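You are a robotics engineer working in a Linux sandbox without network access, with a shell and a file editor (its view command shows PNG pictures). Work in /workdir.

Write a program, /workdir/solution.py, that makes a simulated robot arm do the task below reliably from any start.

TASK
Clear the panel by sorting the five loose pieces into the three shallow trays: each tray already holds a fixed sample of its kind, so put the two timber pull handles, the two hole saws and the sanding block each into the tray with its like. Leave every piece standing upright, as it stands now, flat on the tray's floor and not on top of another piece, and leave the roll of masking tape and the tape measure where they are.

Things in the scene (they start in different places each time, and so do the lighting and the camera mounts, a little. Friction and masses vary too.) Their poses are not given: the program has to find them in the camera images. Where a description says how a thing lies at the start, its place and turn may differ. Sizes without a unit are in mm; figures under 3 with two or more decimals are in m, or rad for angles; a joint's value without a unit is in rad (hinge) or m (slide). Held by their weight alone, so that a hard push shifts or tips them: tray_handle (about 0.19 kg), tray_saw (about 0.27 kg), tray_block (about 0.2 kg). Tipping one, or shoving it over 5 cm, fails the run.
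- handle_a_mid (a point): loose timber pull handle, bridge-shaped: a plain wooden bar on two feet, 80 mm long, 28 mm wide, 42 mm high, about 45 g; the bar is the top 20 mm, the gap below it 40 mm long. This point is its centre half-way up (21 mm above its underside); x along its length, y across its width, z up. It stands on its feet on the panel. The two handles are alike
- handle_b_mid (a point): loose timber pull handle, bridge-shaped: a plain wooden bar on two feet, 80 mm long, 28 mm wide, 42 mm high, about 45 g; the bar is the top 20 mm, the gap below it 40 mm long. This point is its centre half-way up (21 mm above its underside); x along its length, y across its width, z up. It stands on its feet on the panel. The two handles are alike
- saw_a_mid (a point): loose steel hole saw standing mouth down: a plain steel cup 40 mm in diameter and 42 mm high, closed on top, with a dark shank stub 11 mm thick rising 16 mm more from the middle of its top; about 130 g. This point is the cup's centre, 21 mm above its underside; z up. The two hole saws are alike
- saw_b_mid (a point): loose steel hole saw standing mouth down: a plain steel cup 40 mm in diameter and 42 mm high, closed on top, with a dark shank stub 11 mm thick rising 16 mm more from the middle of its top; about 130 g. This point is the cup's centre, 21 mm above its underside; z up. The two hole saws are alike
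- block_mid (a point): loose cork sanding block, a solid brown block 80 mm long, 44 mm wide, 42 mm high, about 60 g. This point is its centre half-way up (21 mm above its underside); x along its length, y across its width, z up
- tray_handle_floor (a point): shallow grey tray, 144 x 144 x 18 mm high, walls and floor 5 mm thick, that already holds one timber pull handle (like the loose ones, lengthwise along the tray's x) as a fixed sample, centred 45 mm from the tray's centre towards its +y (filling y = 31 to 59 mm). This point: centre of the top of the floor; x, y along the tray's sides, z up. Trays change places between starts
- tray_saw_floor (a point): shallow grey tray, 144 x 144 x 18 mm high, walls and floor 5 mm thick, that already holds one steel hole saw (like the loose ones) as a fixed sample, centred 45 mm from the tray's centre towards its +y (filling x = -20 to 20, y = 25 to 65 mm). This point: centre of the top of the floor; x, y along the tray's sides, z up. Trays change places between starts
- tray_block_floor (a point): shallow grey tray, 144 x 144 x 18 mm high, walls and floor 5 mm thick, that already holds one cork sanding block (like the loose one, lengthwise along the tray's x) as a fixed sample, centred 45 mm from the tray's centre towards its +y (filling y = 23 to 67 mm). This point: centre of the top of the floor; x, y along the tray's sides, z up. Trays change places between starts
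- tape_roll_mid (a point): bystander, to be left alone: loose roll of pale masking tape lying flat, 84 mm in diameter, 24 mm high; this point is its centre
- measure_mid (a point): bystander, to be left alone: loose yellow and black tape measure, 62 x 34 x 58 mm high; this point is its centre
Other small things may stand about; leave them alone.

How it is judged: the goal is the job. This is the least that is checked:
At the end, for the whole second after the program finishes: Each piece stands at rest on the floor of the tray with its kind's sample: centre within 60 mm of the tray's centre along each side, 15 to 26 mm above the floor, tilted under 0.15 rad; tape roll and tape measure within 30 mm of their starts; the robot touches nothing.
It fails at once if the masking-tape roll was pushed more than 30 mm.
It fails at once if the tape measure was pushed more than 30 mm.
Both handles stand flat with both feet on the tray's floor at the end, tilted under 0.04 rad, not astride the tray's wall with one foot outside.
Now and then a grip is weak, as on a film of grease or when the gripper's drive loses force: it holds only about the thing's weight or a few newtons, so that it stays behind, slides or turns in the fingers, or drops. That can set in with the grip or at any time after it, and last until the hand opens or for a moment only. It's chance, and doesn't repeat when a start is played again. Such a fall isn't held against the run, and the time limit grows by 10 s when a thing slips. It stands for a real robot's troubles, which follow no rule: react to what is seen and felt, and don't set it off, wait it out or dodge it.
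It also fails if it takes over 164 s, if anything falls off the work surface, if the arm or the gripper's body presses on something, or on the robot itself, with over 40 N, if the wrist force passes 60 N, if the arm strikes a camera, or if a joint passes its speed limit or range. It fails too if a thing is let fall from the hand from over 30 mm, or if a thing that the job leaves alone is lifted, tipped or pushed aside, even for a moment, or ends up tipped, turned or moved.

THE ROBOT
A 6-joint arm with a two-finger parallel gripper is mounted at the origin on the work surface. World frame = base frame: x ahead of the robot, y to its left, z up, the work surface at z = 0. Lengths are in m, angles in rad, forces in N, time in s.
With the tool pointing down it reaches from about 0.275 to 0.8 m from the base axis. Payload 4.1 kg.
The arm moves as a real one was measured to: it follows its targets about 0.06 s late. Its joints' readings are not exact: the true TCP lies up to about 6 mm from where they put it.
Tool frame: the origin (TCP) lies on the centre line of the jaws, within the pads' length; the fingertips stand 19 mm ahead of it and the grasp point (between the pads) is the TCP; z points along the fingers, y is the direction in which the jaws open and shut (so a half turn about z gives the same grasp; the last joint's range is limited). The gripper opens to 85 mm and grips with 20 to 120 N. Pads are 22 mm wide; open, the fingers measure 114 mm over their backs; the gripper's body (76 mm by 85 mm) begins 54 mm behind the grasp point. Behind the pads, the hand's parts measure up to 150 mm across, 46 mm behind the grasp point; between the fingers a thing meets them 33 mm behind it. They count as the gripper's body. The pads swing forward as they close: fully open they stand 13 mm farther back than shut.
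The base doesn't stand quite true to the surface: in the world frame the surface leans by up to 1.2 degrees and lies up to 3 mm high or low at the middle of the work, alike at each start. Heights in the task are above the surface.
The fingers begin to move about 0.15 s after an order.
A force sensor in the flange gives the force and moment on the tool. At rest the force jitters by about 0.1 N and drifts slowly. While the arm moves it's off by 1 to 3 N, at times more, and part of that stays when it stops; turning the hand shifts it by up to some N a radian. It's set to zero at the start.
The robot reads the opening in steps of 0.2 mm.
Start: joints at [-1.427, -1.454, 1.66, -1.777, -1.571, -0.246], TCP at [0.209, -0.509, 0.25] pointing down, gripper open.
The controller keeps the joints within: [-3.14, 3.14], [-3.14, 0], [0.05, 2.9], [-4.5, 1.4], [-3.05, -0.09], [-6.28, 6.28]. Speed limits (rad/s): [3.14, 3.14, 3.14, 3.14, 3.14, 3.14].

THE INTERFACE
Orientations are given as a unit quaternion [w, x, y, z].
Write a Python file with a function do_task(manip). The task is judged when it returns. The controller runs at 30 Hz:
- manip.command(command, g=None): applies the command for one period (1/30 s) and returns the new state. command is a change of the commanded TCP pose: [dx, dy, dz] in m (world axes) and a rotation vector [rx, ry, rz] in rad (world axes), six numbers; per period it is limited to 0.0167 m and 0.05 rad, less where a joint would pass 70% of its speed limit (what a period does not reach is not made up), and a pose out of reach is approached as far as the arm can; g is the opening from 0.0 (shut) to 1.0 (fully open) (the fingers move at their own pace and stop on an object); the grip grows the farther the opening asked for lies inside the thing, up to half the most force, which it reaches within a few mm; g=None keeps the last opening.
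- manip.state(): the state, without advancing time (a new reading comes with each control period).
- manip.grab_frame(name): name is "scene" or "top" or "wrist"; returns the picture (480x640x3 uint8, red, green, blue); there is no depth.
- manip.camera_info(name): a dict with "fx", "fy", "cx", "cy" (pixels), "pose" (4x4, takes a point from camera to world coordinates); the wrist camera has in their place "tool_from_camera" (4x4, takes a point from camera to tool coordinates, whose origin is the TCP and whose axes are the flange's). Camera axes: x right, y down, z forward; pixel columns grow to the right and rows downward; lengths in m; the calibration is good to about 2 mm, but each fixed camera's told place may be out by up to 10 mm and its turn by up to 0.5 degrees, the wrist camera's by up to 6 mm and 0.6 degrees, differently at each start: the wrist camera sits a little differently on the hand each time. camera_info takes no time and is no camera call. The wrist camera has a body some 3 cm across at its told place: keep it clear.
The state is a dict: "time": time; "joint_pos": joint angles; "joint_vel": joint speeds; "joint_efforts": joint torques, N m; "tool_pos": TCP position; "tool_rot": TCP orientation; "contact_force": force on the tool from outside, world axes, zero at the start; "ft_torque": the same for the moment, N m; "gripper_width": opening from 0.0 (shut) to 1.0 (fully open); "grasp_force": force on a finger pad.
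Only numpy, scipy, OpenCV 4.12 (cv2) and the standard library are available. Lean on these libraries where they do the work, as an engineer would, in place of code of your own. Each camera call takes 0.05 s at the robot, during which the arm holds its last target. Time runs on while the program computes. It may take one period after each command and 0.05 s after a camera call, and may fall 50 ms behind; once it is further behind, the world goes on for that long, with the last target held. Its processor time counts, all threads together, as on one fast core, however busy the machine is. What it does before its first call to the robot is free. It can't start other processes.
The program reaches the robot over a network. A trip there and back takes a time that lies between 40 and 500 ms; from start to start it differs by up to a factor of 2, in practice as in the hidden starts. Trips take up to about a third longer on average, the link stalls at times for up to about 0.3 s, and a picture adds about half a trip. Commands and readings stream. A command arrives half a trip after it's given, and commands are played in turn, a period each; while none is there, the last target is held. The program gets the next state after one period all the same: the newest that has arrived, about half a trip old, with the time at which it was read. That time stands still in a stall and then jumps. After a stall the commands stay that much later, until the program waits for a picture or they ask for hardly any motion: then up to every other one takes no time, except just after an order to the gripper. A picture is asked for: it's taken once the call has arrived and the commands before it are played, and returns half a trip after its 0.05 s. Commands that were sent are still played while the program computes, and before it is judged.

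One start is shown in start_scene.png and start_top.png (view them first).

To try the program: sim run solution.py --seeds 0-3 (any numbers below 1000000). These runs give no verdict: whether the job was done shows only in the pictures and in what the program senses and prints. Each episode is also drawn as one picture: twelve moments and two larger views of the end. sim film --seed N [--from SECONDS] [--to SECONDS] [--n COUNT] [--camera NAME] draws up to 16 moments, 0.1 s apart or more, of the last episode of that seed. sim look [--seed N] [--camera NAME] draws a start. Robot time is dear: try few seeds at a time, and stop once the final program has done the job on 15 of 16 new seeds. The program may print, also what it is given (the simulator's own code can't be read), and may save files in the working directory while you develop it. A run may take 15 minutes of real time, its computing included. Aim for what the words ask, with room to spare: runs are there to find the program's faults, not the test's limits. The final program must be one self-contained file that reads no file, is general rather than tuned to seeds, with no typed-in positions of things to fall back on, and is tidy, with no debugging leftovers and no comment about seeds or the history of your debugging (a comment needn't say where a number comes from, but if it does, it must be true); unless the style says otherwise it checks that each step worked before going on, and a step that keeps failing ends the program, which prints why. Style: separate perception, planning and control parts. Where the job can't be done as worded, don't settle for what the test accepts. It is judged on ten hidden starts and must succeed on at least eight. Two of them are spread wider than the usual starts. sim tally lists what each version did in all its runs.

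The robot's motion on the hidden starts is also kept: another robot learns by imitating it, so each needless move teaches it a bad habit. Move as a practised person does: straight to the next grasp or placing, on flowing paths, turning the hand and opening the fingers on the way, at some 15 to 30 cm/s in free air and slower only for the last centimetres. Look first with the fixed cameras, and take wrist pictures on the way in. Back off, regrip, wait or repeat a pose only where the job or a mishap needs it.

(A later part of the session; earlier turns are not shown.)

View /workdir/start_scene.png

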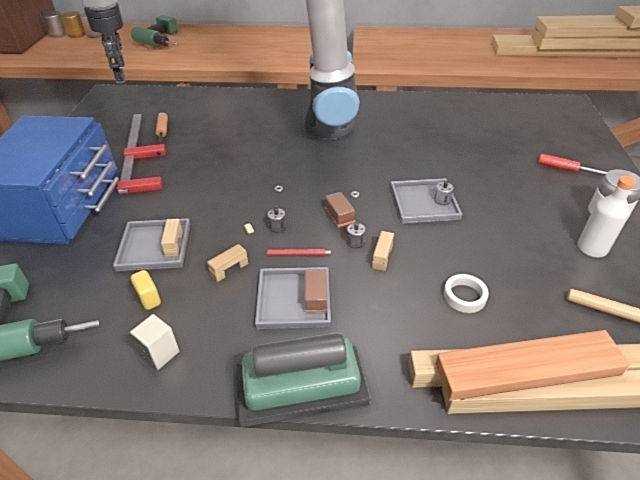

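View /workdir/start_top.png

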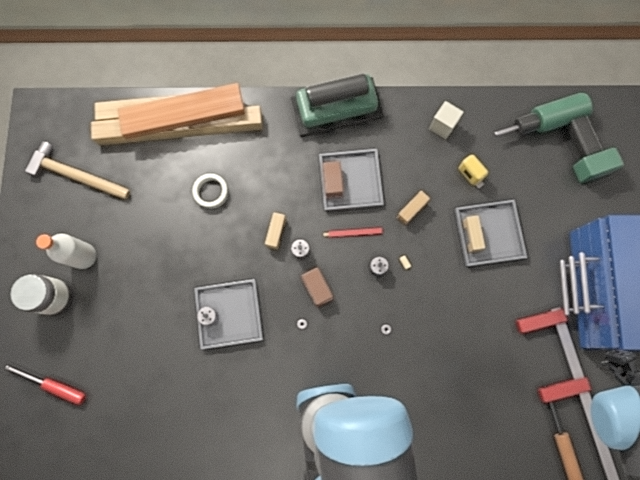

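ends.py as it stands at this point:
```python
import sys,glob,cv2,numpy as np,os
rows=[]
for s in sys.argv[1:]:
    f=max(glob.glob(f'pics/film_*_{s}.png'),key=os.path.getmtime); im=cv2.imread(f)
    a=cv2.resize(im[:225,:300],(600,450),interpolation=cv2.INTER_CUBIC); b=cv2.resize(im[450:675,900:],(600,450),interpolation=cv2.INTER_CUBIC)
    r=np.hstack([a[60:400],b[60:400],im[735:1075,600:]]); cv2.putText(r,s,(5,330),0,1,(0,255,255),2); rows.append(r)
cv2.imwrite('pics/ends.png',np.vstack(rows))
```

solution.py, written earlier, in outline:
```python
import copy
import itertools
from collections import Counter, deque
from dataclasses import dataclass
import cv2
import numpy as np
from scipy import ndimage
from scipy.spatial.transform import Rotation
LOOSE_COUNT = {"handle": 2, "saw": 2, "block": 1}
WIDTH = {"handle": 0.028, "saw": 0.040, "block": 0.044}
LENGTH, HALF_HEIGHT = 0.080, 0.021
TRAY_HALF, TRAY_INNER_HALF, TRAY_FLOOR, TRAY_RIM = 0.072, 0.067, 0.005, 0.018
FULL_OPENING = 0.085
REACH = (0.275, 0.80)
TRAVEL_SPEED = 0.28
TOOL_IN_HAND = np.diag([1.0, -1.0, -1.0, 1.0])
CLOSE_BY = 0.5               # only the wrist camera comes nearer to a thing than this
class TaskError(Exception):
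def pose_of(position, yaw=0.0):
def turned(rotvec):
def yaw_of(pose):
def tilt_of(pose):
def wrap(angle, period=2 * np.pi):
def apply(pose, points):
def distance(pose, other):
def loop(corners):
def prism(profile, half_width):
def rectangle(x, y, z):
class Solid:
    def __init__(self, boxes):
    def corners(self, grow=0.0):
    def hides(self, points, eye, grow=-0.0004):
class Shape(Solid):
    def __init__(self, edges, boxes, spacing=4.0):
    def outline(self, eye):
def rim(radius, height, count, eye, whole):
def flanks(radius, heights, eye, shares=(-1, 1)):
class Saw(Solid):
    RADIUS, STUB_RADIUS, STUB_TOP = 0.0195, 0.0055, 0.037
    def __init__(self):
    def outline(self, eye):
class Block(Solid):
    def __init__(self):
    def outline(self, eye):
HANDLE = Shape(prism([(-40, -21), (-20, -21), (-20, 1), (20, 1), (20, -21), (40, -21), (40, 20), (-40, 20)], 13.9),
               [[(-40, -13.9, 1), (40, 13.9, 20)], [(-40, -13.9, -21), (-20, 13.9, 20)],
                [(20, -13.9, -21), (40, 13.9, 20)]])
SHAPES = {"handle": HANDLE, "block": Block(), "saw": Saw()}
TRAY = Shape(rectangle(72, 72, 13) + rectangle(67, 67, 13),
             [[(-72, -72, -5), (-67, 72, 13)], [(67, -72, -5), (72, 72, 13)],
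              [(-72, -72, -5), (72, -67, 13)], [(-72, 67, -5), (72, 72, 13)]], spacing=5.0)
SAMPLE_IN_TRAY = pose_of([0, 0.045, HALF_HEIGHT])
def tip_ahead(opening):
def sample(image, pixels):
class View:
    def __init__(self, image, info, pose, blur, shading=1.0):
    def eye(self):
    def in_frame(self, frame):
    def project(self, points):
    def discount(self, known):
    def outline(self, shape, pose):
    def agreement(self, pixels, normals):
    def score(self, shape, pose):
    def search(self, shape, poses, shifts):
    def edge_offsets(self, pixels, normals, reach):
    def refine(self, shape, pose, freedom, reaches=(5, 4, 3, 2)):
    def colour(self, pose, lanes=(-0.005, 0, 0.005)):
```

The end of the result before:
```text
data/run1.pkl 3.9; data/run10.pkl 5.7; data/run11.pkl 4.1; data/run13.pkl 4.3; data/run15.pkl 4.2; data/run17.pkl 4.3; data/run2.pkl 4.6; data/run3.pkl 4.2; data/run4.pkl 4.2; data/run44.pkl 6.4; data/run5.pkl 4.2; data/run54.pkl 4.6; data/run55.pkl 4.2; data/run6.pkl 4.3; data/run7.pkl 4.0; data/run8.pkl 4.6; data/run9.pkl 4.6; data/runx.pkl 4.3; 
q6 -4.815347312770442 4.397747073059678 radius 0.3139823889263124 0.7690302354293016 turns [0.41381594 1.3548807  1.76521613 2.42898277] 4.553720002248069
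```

```bash
cd /workdir && tail -1 t1.txt; sim run solution.py --seeds 105,108-110 | grep -v drawn; sim tally | tail -1; python3 ends.py 105 108 109 110
```

View /workdir/pics/ends.png

```text
[ 0.34 -0.3 ] [0.72 0.32] [ 0.33 -0.47 -0.15] [0.72 0.46 0.15]
seed 105: ran (38.14 s, 1.02 s of it while the program computed)
  peaks (forces smoothed over 0.04 s; joint_speed as a share of its limit): {'wrist_N': 19.66, 'joint_speed': 0.35}
  printed:
    done: all five pieces were seen standing in their trays
seed 108: ran (32.42 s, 0.9 s of it while the program computed)
  peaks (forces smoothed over 0.04 s; joint_speed as a share of its limit): {'wrist_N': 17.69, 'joint_speed': 0.39}
  printed:
    done: all five pieces were seen standing in their trays
seed 109: ran (38.14 s, 0.82 s of it while the program computed)
  peaks (forces smoothed over 0.04 s; joint_speed as a share of its limit): {'wrist_N': 15.22, 'joint_speed': 0.5}
  printed:
    done: all five pieces were seen standing in their trays
seed 110: ran (35.98 s, 0.9 s of it while the program computed)
  peaks (forces smoothed over 0.04 s; joint_speed as a share of its limit): {'wrist_N': 18.45, 'joint_speed': 0.41}
  printed:
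    done: all five pieces were seen standing in their trays
4 run
version 18, solution.py as it stands: 4 runs, on seeds 105,108-110; peak wrist force 20 N, highest fall 0 mm, largest shift of a thing to be left alone 0 mm
```

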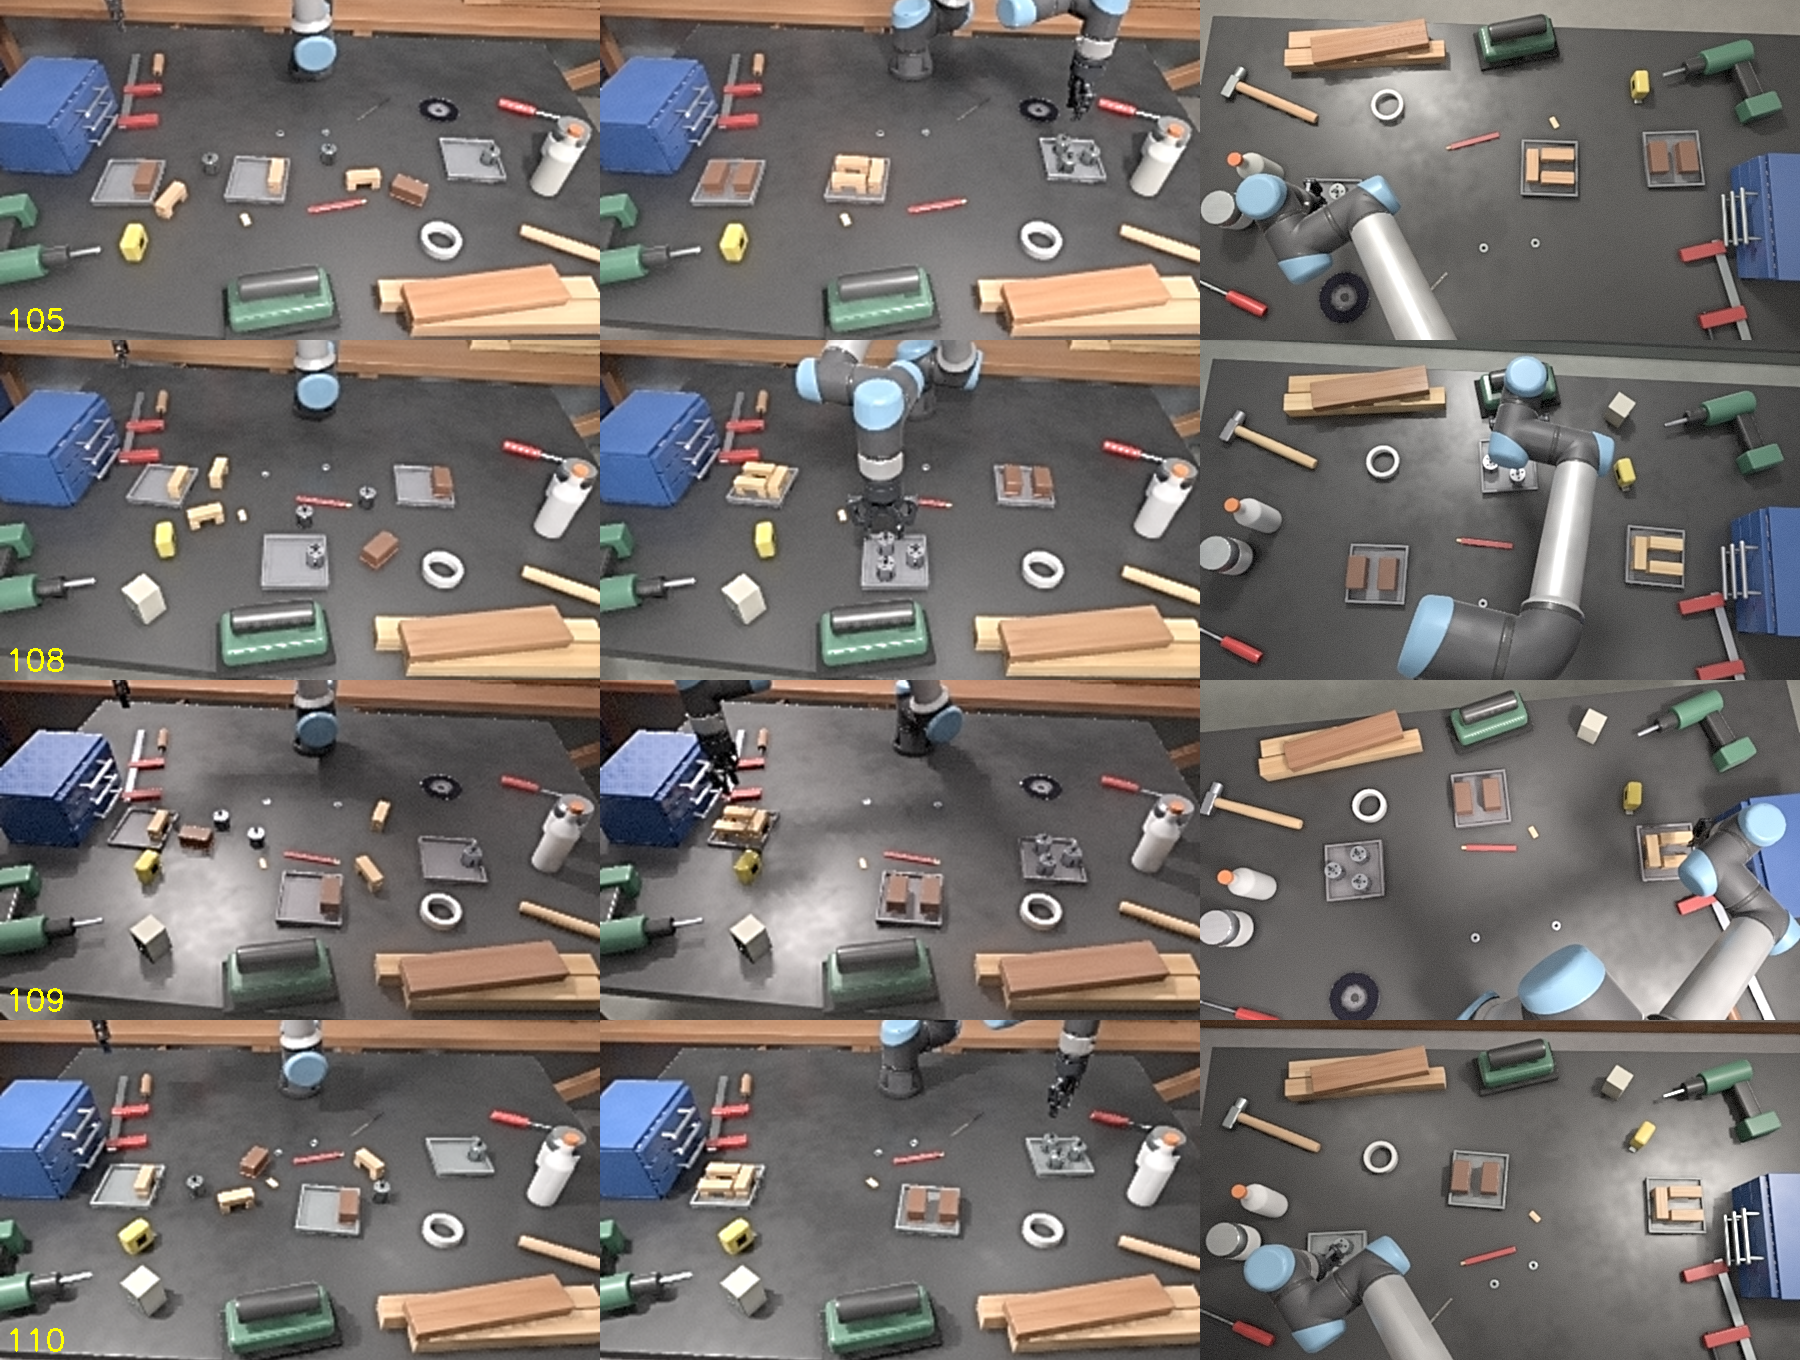

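```bash
cd /workdir && sim run solution.py --seeds 111-114 | grep -v drawn; sim tally | tail -1; python3 ends.py 111 112 113 114
```

View /workdir/pics/ends.png

```text
seed 111: ran (35.69 s, 1.0 s of it while the program computed)
  peaks (forces smoothed over 0.04 s; joint_speed as a share of its limit): {'wrist_N': 35.88, 'joint_speed': 0.44}
  printed:
    handle: bumped into something above the tray
    done: all five pieces were seen standing in their trays
seed 112: ran (35.25 s, 0.92 s of it while the program computed)
  peaks (forces smoothed over 0.04 s; joint_speed as a share of its limit): {'wrist_N': 23.36, 'joint_speed': 0.46}
  printed:
    done: all five pieces were seen standing in their trays
seed 113: ran (37.13 s, 1.07 s of it while the program computed)
  peaks (forces smoothed over 0.04 s; joint_speed as a share of its limit): {'wrist_N': 20.07, 'joint_speed': 0.5}
  printed:
    done: all five pieces were seen standing in their trays
seed 114: ran (33.45 s, 0.88 s of it while the program computed)
  peaks (forces smoothed over 0.04 s; joint_speed as a share of its limit): {'wrist_N': 32.77, 'joint_speed': 0.44}
  printed:
    done: all five pieces were seen standing in their trays
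4 run
version 18, solution.py as it stands: 8 runs, on seeds 105,108-114; peak wrist force 36 N, highest fall 0 mm, largest shift of a thing to be left alone 0 mm
```

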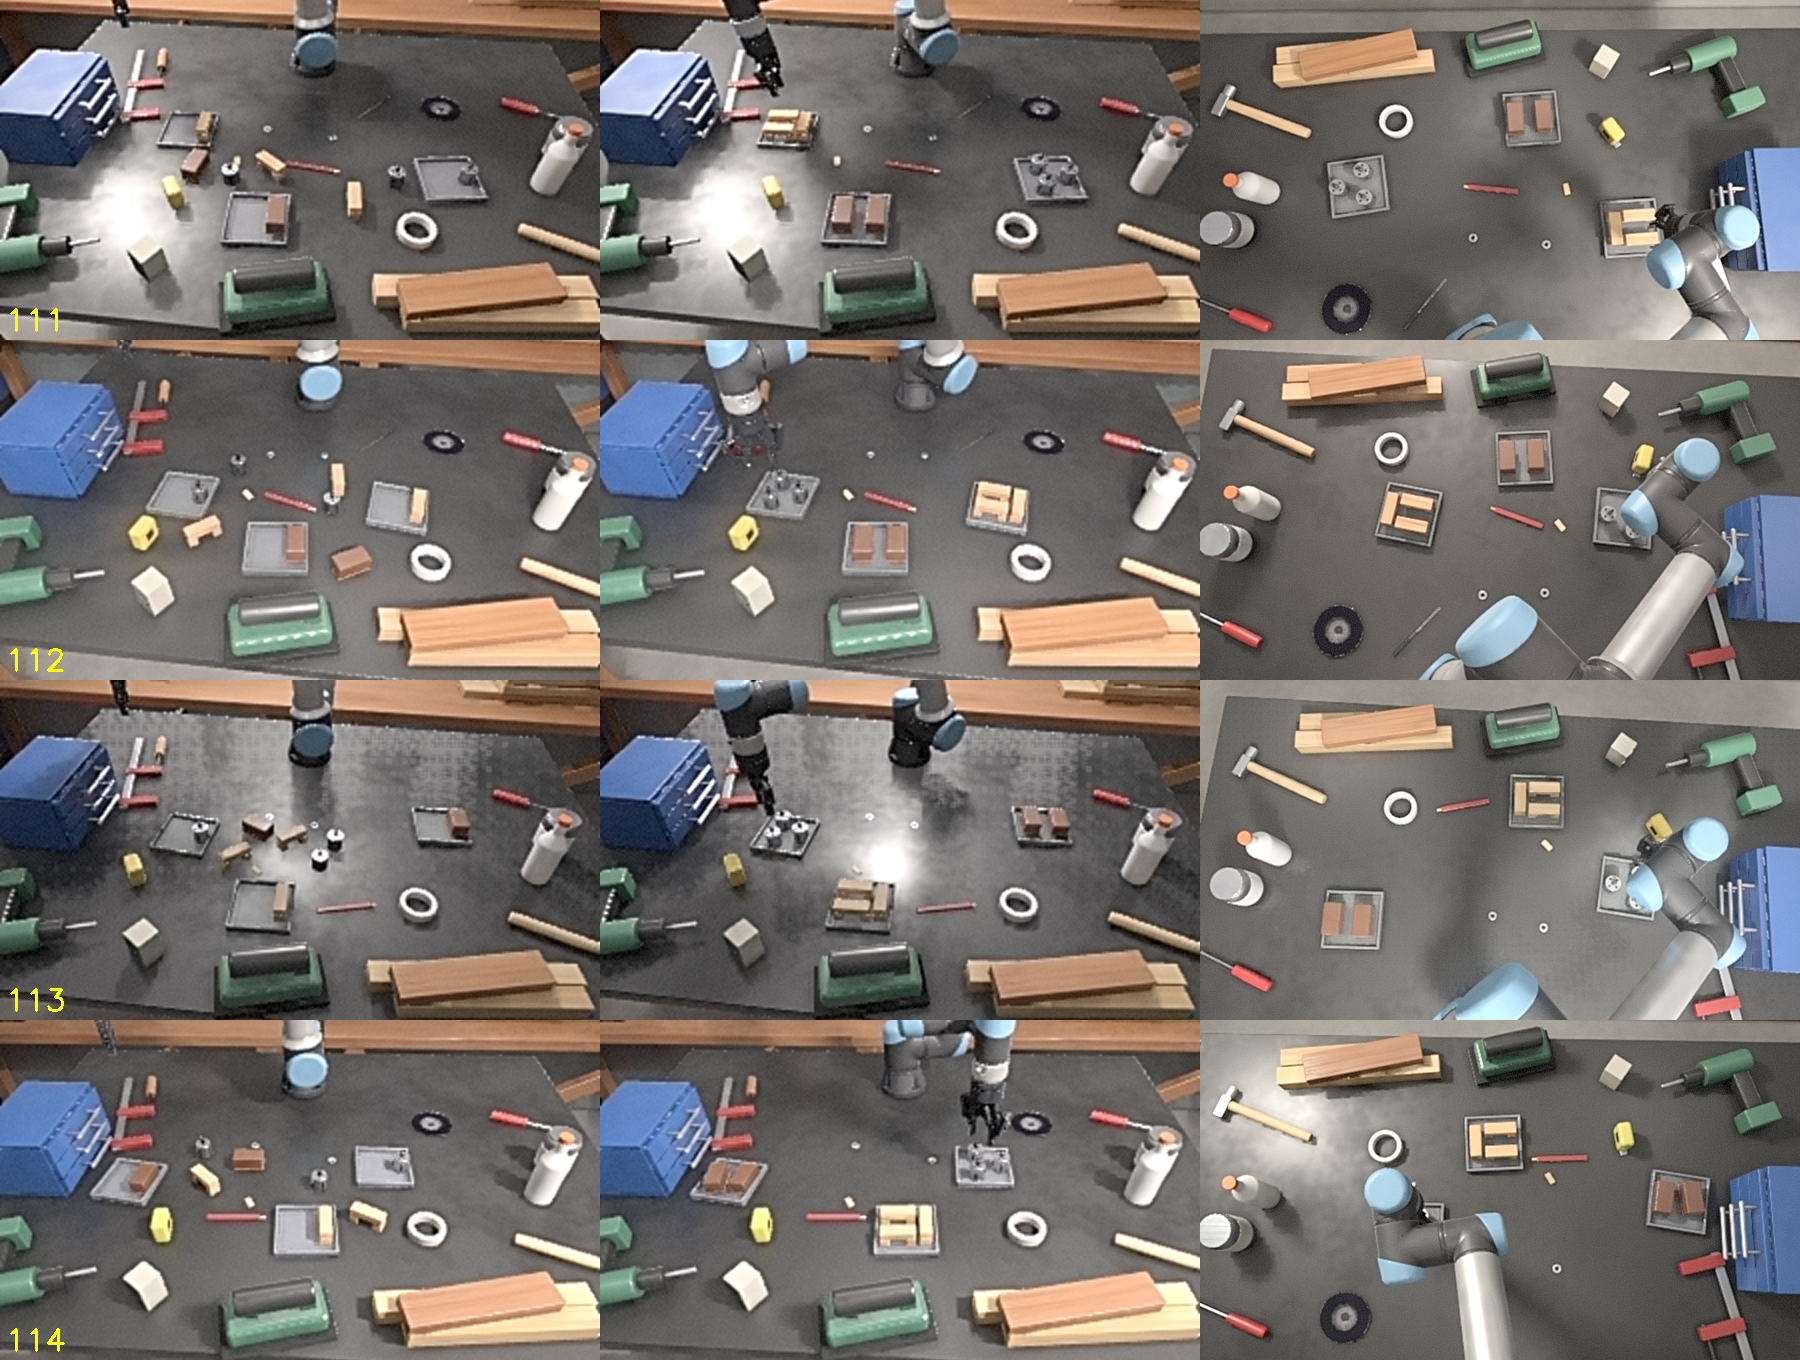

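View /workdir/pics/film_129_111.png

```bash
cd /workdir && ls -t pics | head -8
```

```text
The path /workdir/pics/film_129_111.png does not exist. Please provide a valid path.
```

```text
ends.png
film_132_114.png
film_132_113.png
film_132_112.png
film_132_111.png
film_128_110.png
film_128_109.png
film_128_108.png
```

View /workdir/pics/film_132_111.png

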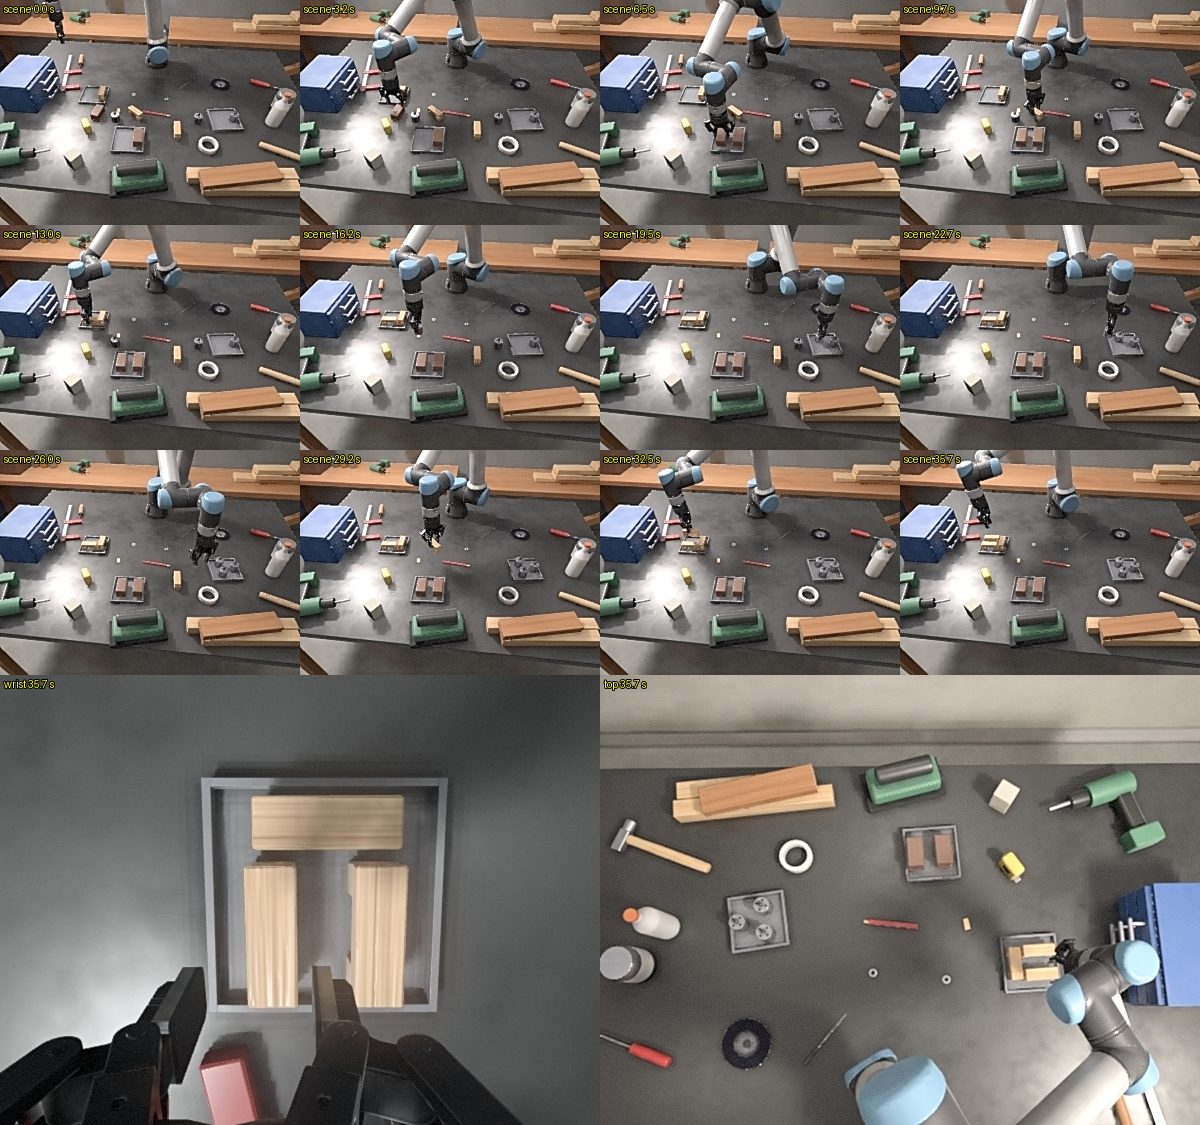

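```bash
cd /workdir && sim film --seed 111 --from 29.6 --to 34.1 --n 16 --camera wrist
```

```text
picture: /workdir/pics/part_2_111.png
```

View /workdir/pics/part_2_111.png

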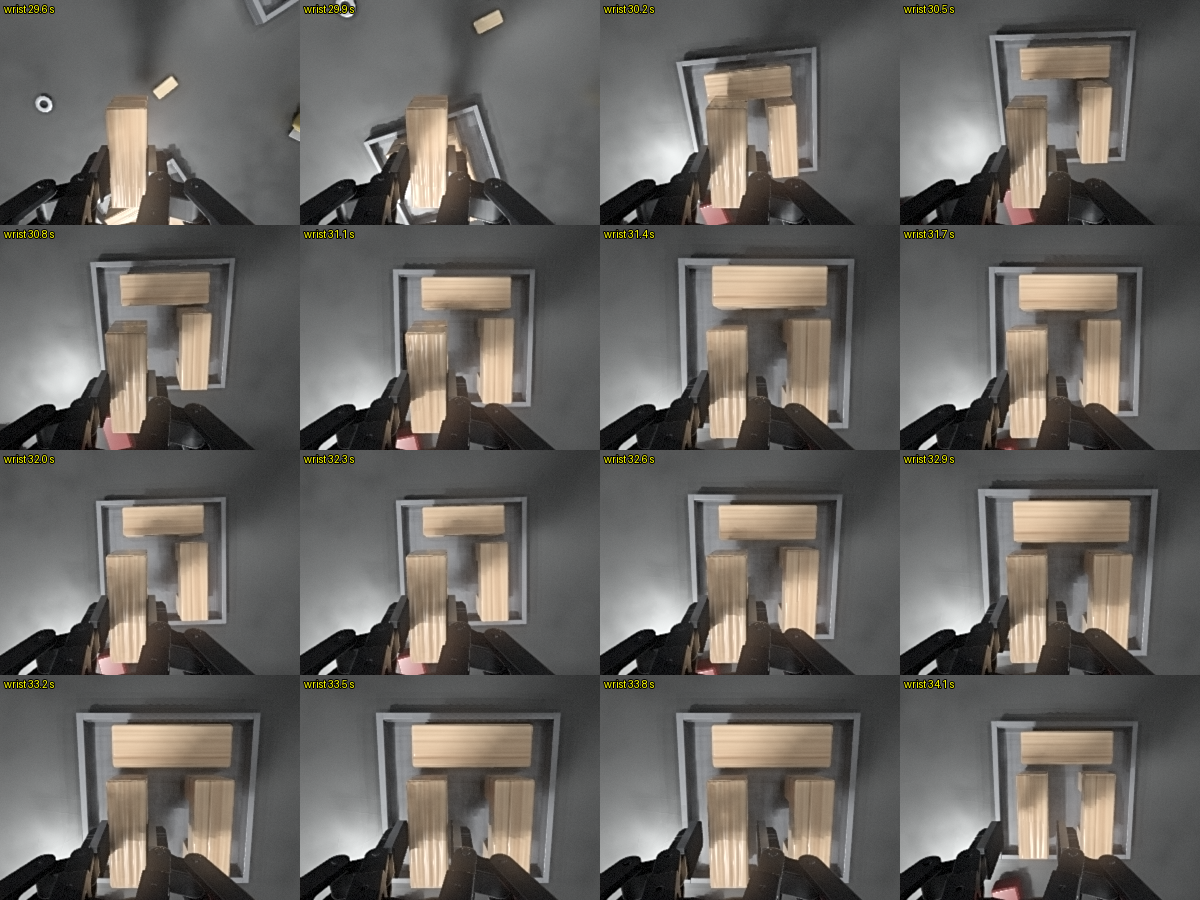

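```bash
cd /workdir && sim run solution.py --seeds 115-119 | grep -v drawn; sim tally | tail -1; python3 ends.py 115 116 117 118 119
```

View /workdir/pics/ends.png

```text
seed 115: ran (34.23 s, 0.87 s of it while the program computed)
  peaks (forces smoothed over 0.04 s; joint_speed as a share of its limit): {'wrist_N': 26.28, 'joint_speed': 0.49}
  printed:
    done: all five pieces were seen standing in their trays
seed 116: ran (34.34 s, 0.44 s of it while the program computed)
  peaks (forces smoothed over 0.04 s; joint_speed as a share of its limit): {'wrist_N': 20.06, 'joint_speed': 0.5}
  printed:
    done: all five pieces were seen standing in their trays
seed 117: ran (33.92 s, 0.92 s of it while the program computed)
  peaks (forces smoothed over 0.04 s; joint_speed as a share of its limit): {'wrist_N': 15.38, 'joint_speed': 0.52}
  printed:
    done: all five pieces were seen standing in their trays
seed 118: ran (33.77 s, 0.79 s of it while the program computed)
  peaks (forces smoothed over 0.04 s; joint_speed as a share of its limit): {'wrist_N': 20.47, 'joint_speed': 0.38}
  printed:
    done: all five pieces were seen standing in their trays
seed 119: ran (35.26 s, 0.91 s of it while the program computed)
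  peaks (forces smoothed over 0.04 s; joint_speed as a share of its limit): {'wrist_N': 27.98, 'joint_speed': 0.5}
  printed:
    done: all five pieces were seen standing in their trays
5 run
version 18, solution.py as it stands: 13 runs, on seeds 105,108-119; peak wrist force 36 N, highest fall 0 mm, largest shift of a thing to be left alone 0 mm
```

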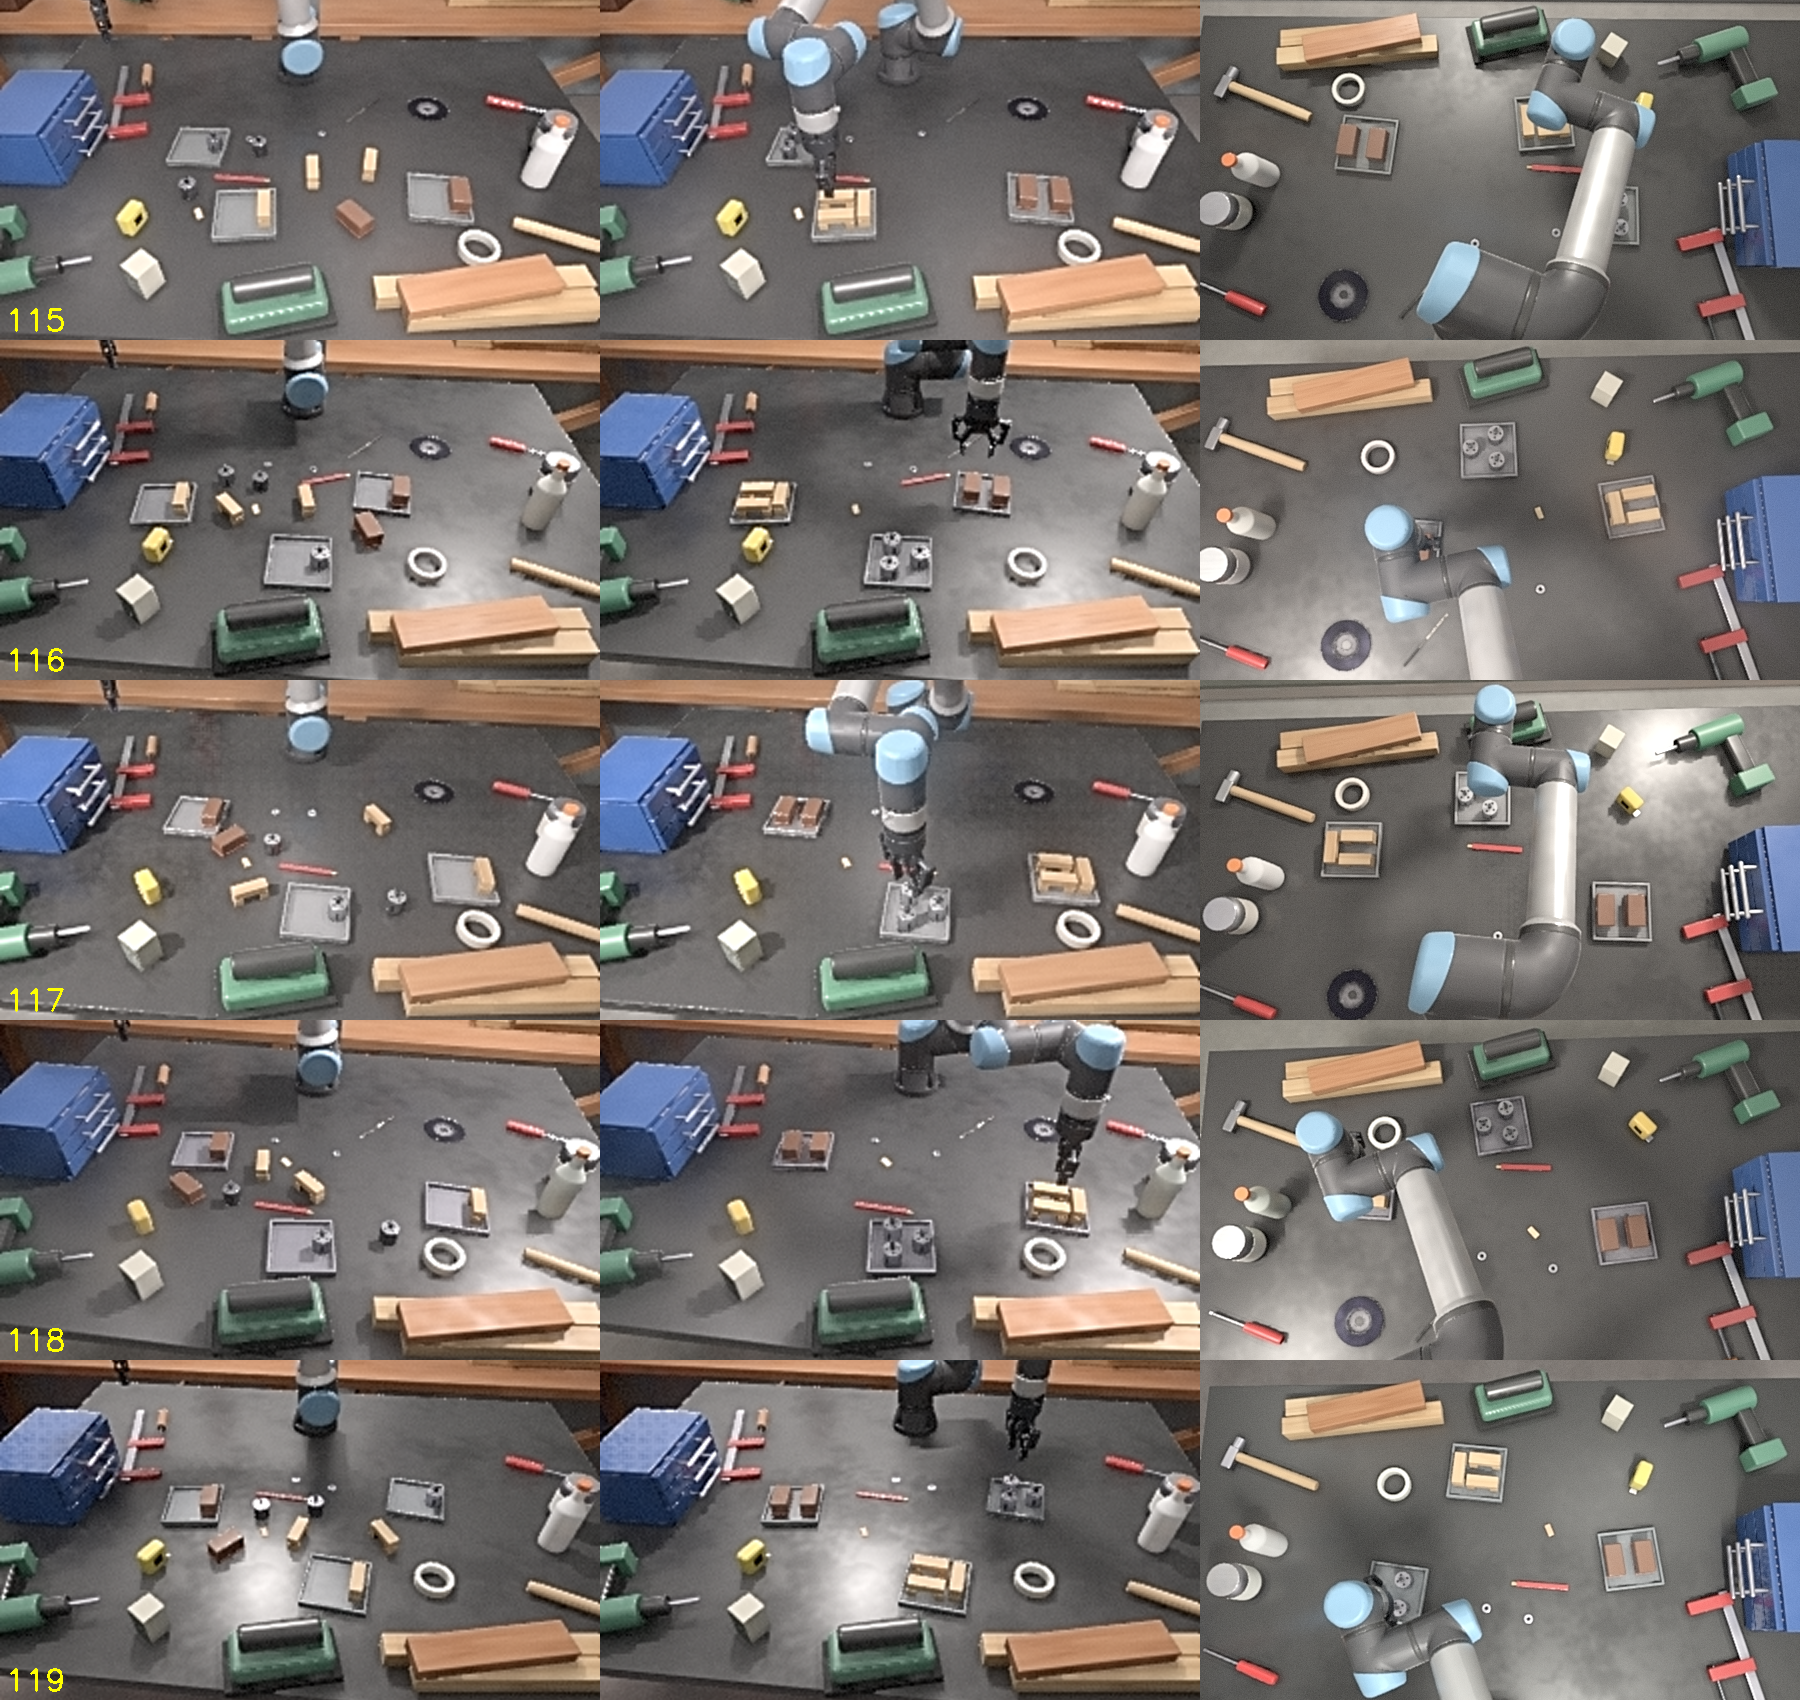

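```bash
cd /workdir && sim run solution.py --seeds 120-123 | grep -v drawn; sim tally | tail -3; python3 ends.py 120 121 122 123; cp $(ls -t pics/film_*_115.png | head -1) pics/f115.png
```

View /workdir/pics/ends.png

View /workdir/pics/f115.png

```text
seed 120: ran (35.86 s, 0.78 s of it while the program computed)
  peaks (forces smoothed over 0.04 s; joint_speed as a share of its limit): {'wrist_N': 23.38, 'joint_speed': 0.47}
  printed:
    done: all five pieces were seen standing in their trays
seed 121: ran (31.98 s, 0.97 s of it while the program computed)
  peaks (forces smoothed over 0.04 s; joint_speed as a share of its limit): {'wrist_N': 29.88, 'joint_speed': 0.51}
  printed:
    done: all five pieces were seen standing in their trays
seed 122: ran (35.73 s, 0.98 s of it while the program computed)
  peaks (forces smoothed over 0.04 s; joint_speed as a share of its limit): {'wrist_N': 24.31, 'joint_speed': 0.4}
  printed:
    done: all five pieces were seen standing in their trays
seed 123: ran (35.76 s, 1.11 s of it while the program computed)
  peaks (forces smoothed over 0.04 s; joint_speed as a share of its limit): {'wrist_N': 25.14, 'joint_speed': 0.35}
  printed:
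    done: all five pieces were seen standing in their trays
4 run
version 16, solution.py: 11 runs, on seeds 15,32,44,100-107; peak wrist force 102 N, highest fall 0 mm, largest shift of a thing to be left alone 0 mm
version 17, dev.py: 1 runs, on seeds 105; peak wrist force 101 N, highest fall 0 mm, largest shift of a thing to be left alone 0 mm
version 18, solution.py as it stands: 17 runs, on seeds 105,108-123; peak wrist force 36 N, highest fall 0 mm, largest shift of a thing to be left alone 0 mm
```

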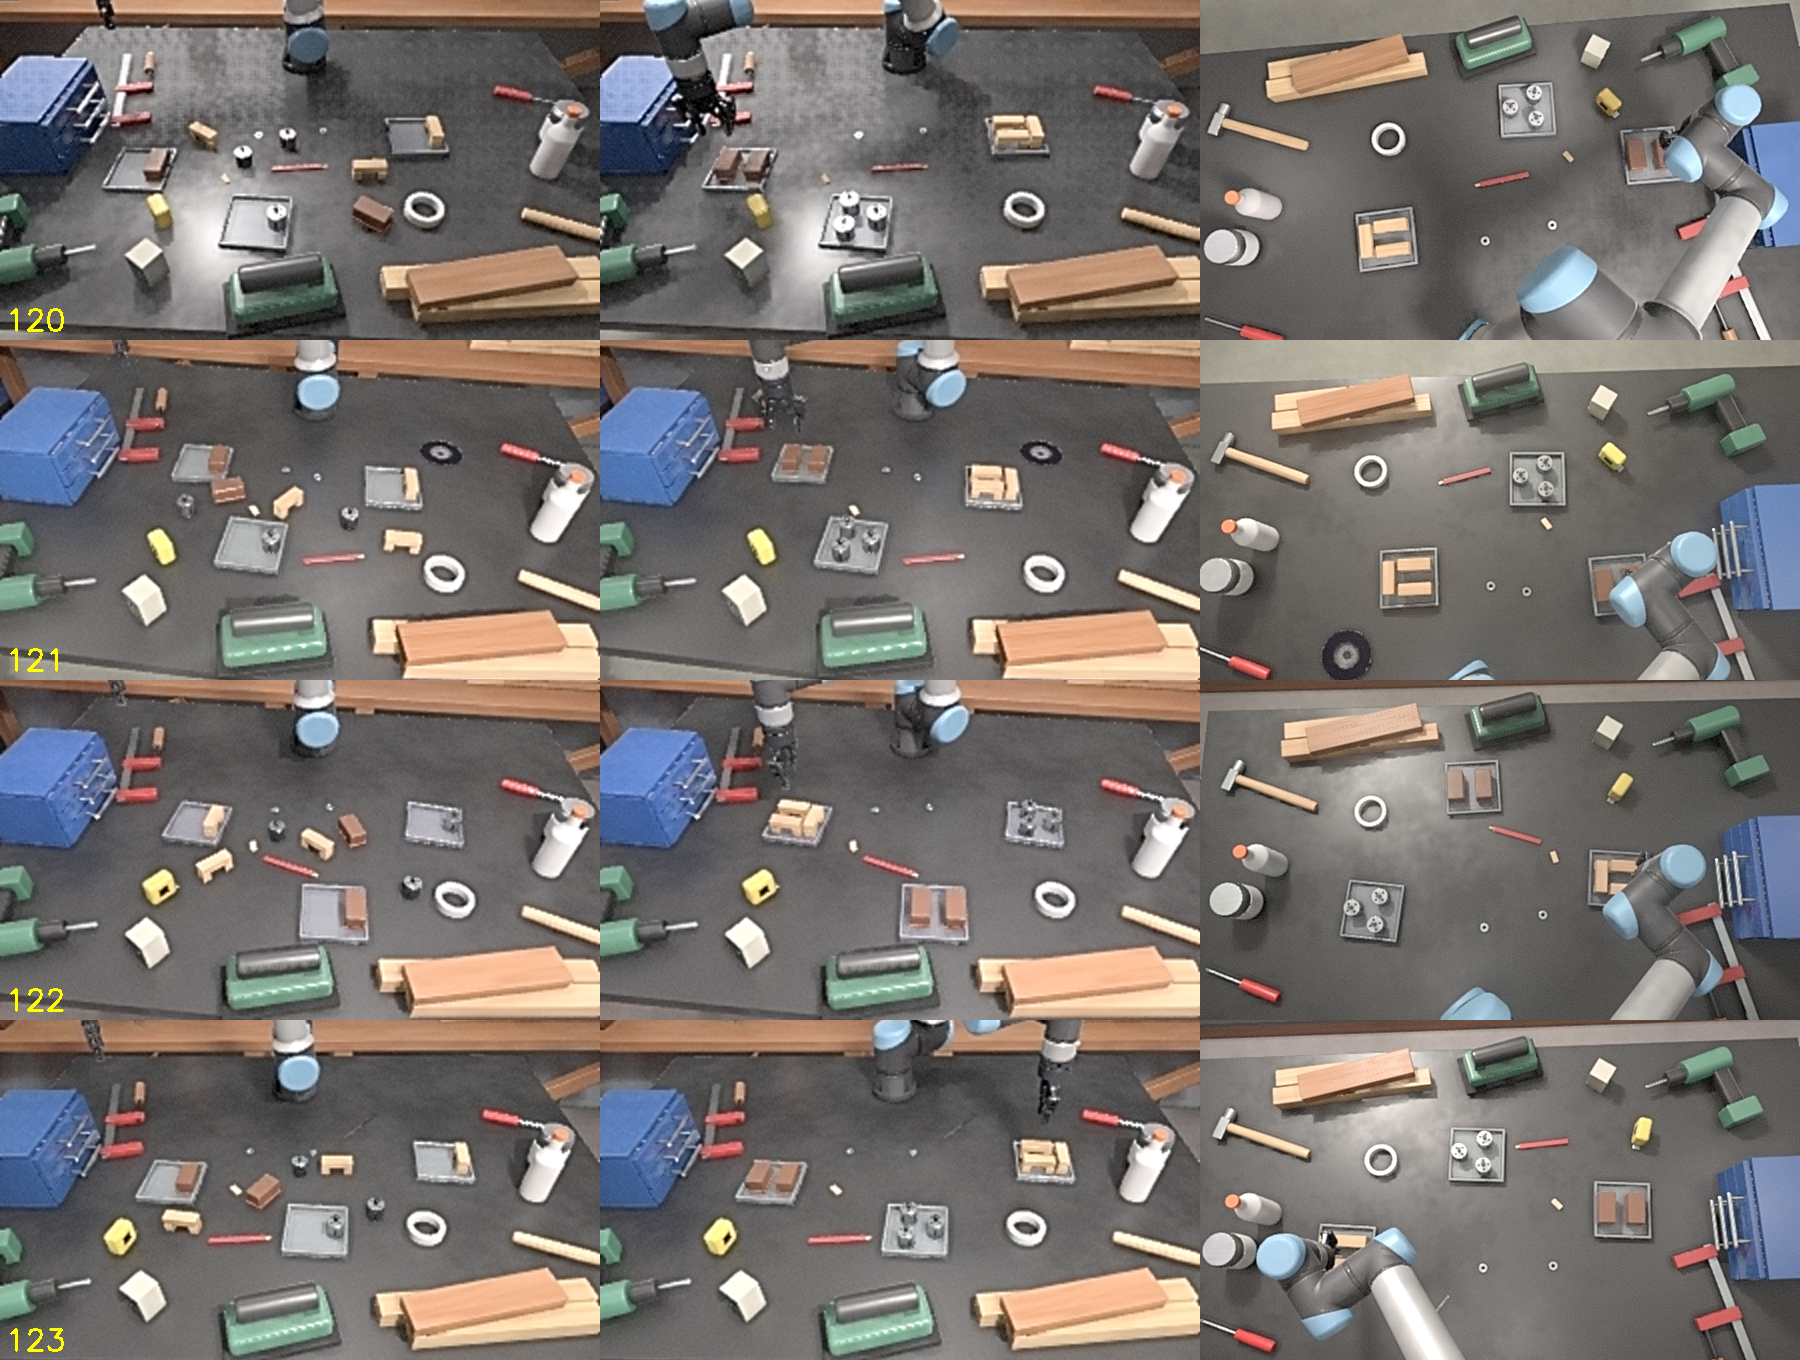

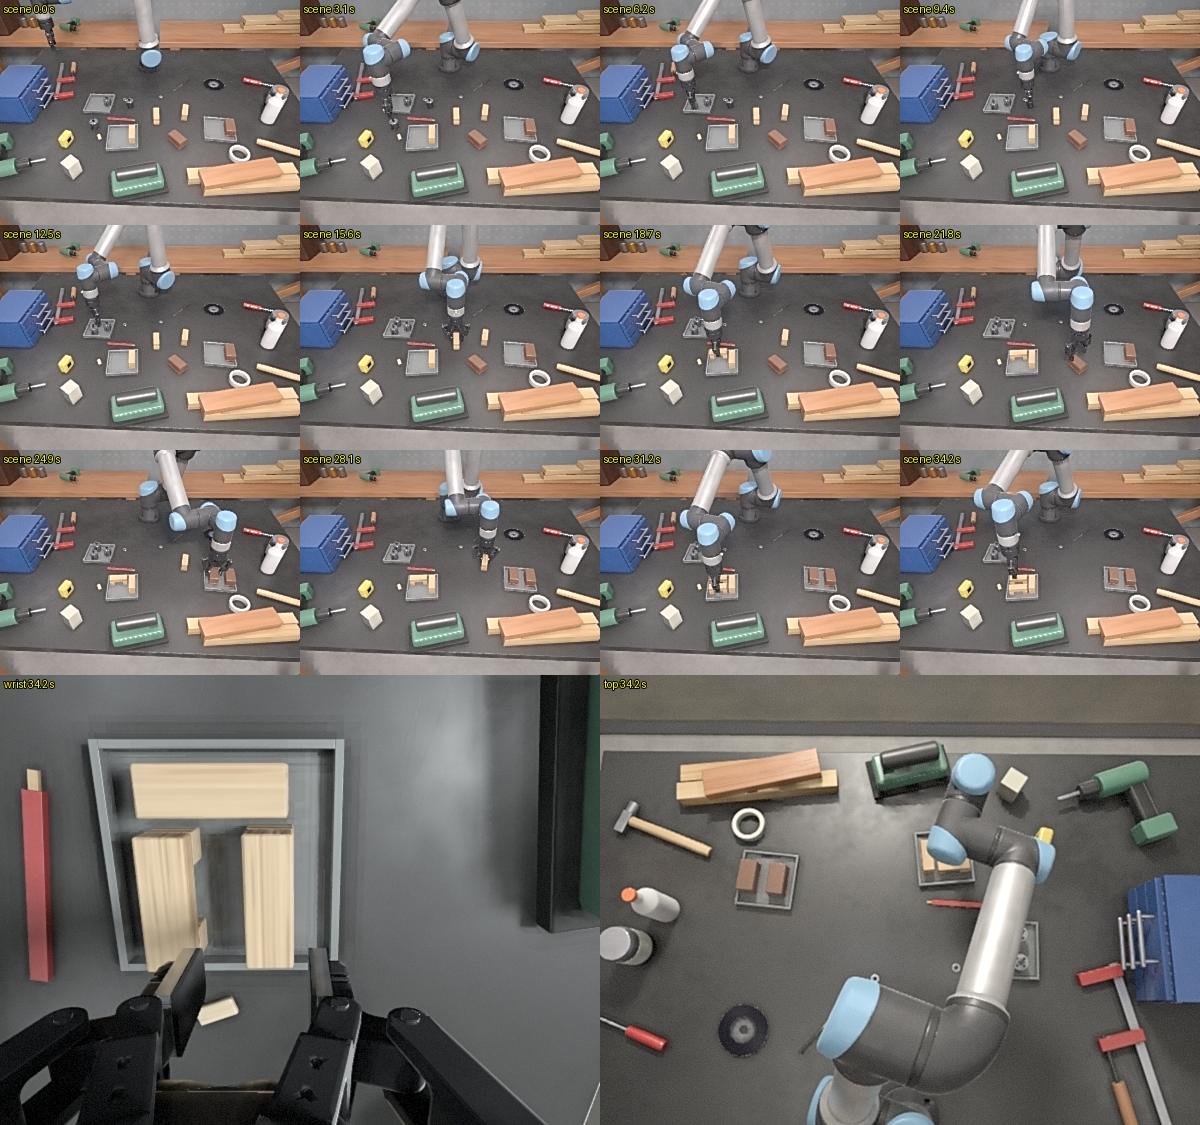

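```bash
cd /workdir && grep -n -i "dbg\|seed\|pickle\|open(\|self.gap\|todo" solution.py; awk 'length>120{print FNR}' solution.py; grep -n "^import\|^from\|print(" solution.py; python3 -c "import solution; print('ok')"; sim tally | tail -1
```

```text
8:import copy
9:import itertools
10:from collections import Counter, deque
11:from dataclasses import dataclass
13:import cv2
14:import numpy as np
15:from scipy import ndimage
16:from scipy.spatial.transform import Rotation
595:            print("the pads are unclear in the wrist picture: using the camera's told place")
1175:            print(f"{error}: looking again")
1200:                print(f"{piece.kind}: {mishap}")
1233:            print(f"{piece.kind}: the grip is not firm")
1273:            print(f"{piece.kind}: bumped into something above the tray")
1329:        print("done: all five pieces were seen standing in their trays")
1331:        print(f"stopped: {error}")
ok
version 18, solution.py as it stands: 17 runs, on seeds 105,108-123; peak wrist force 36 N, highest fall 0 mm, largest shift of a thing to be left alone 0 mm
```

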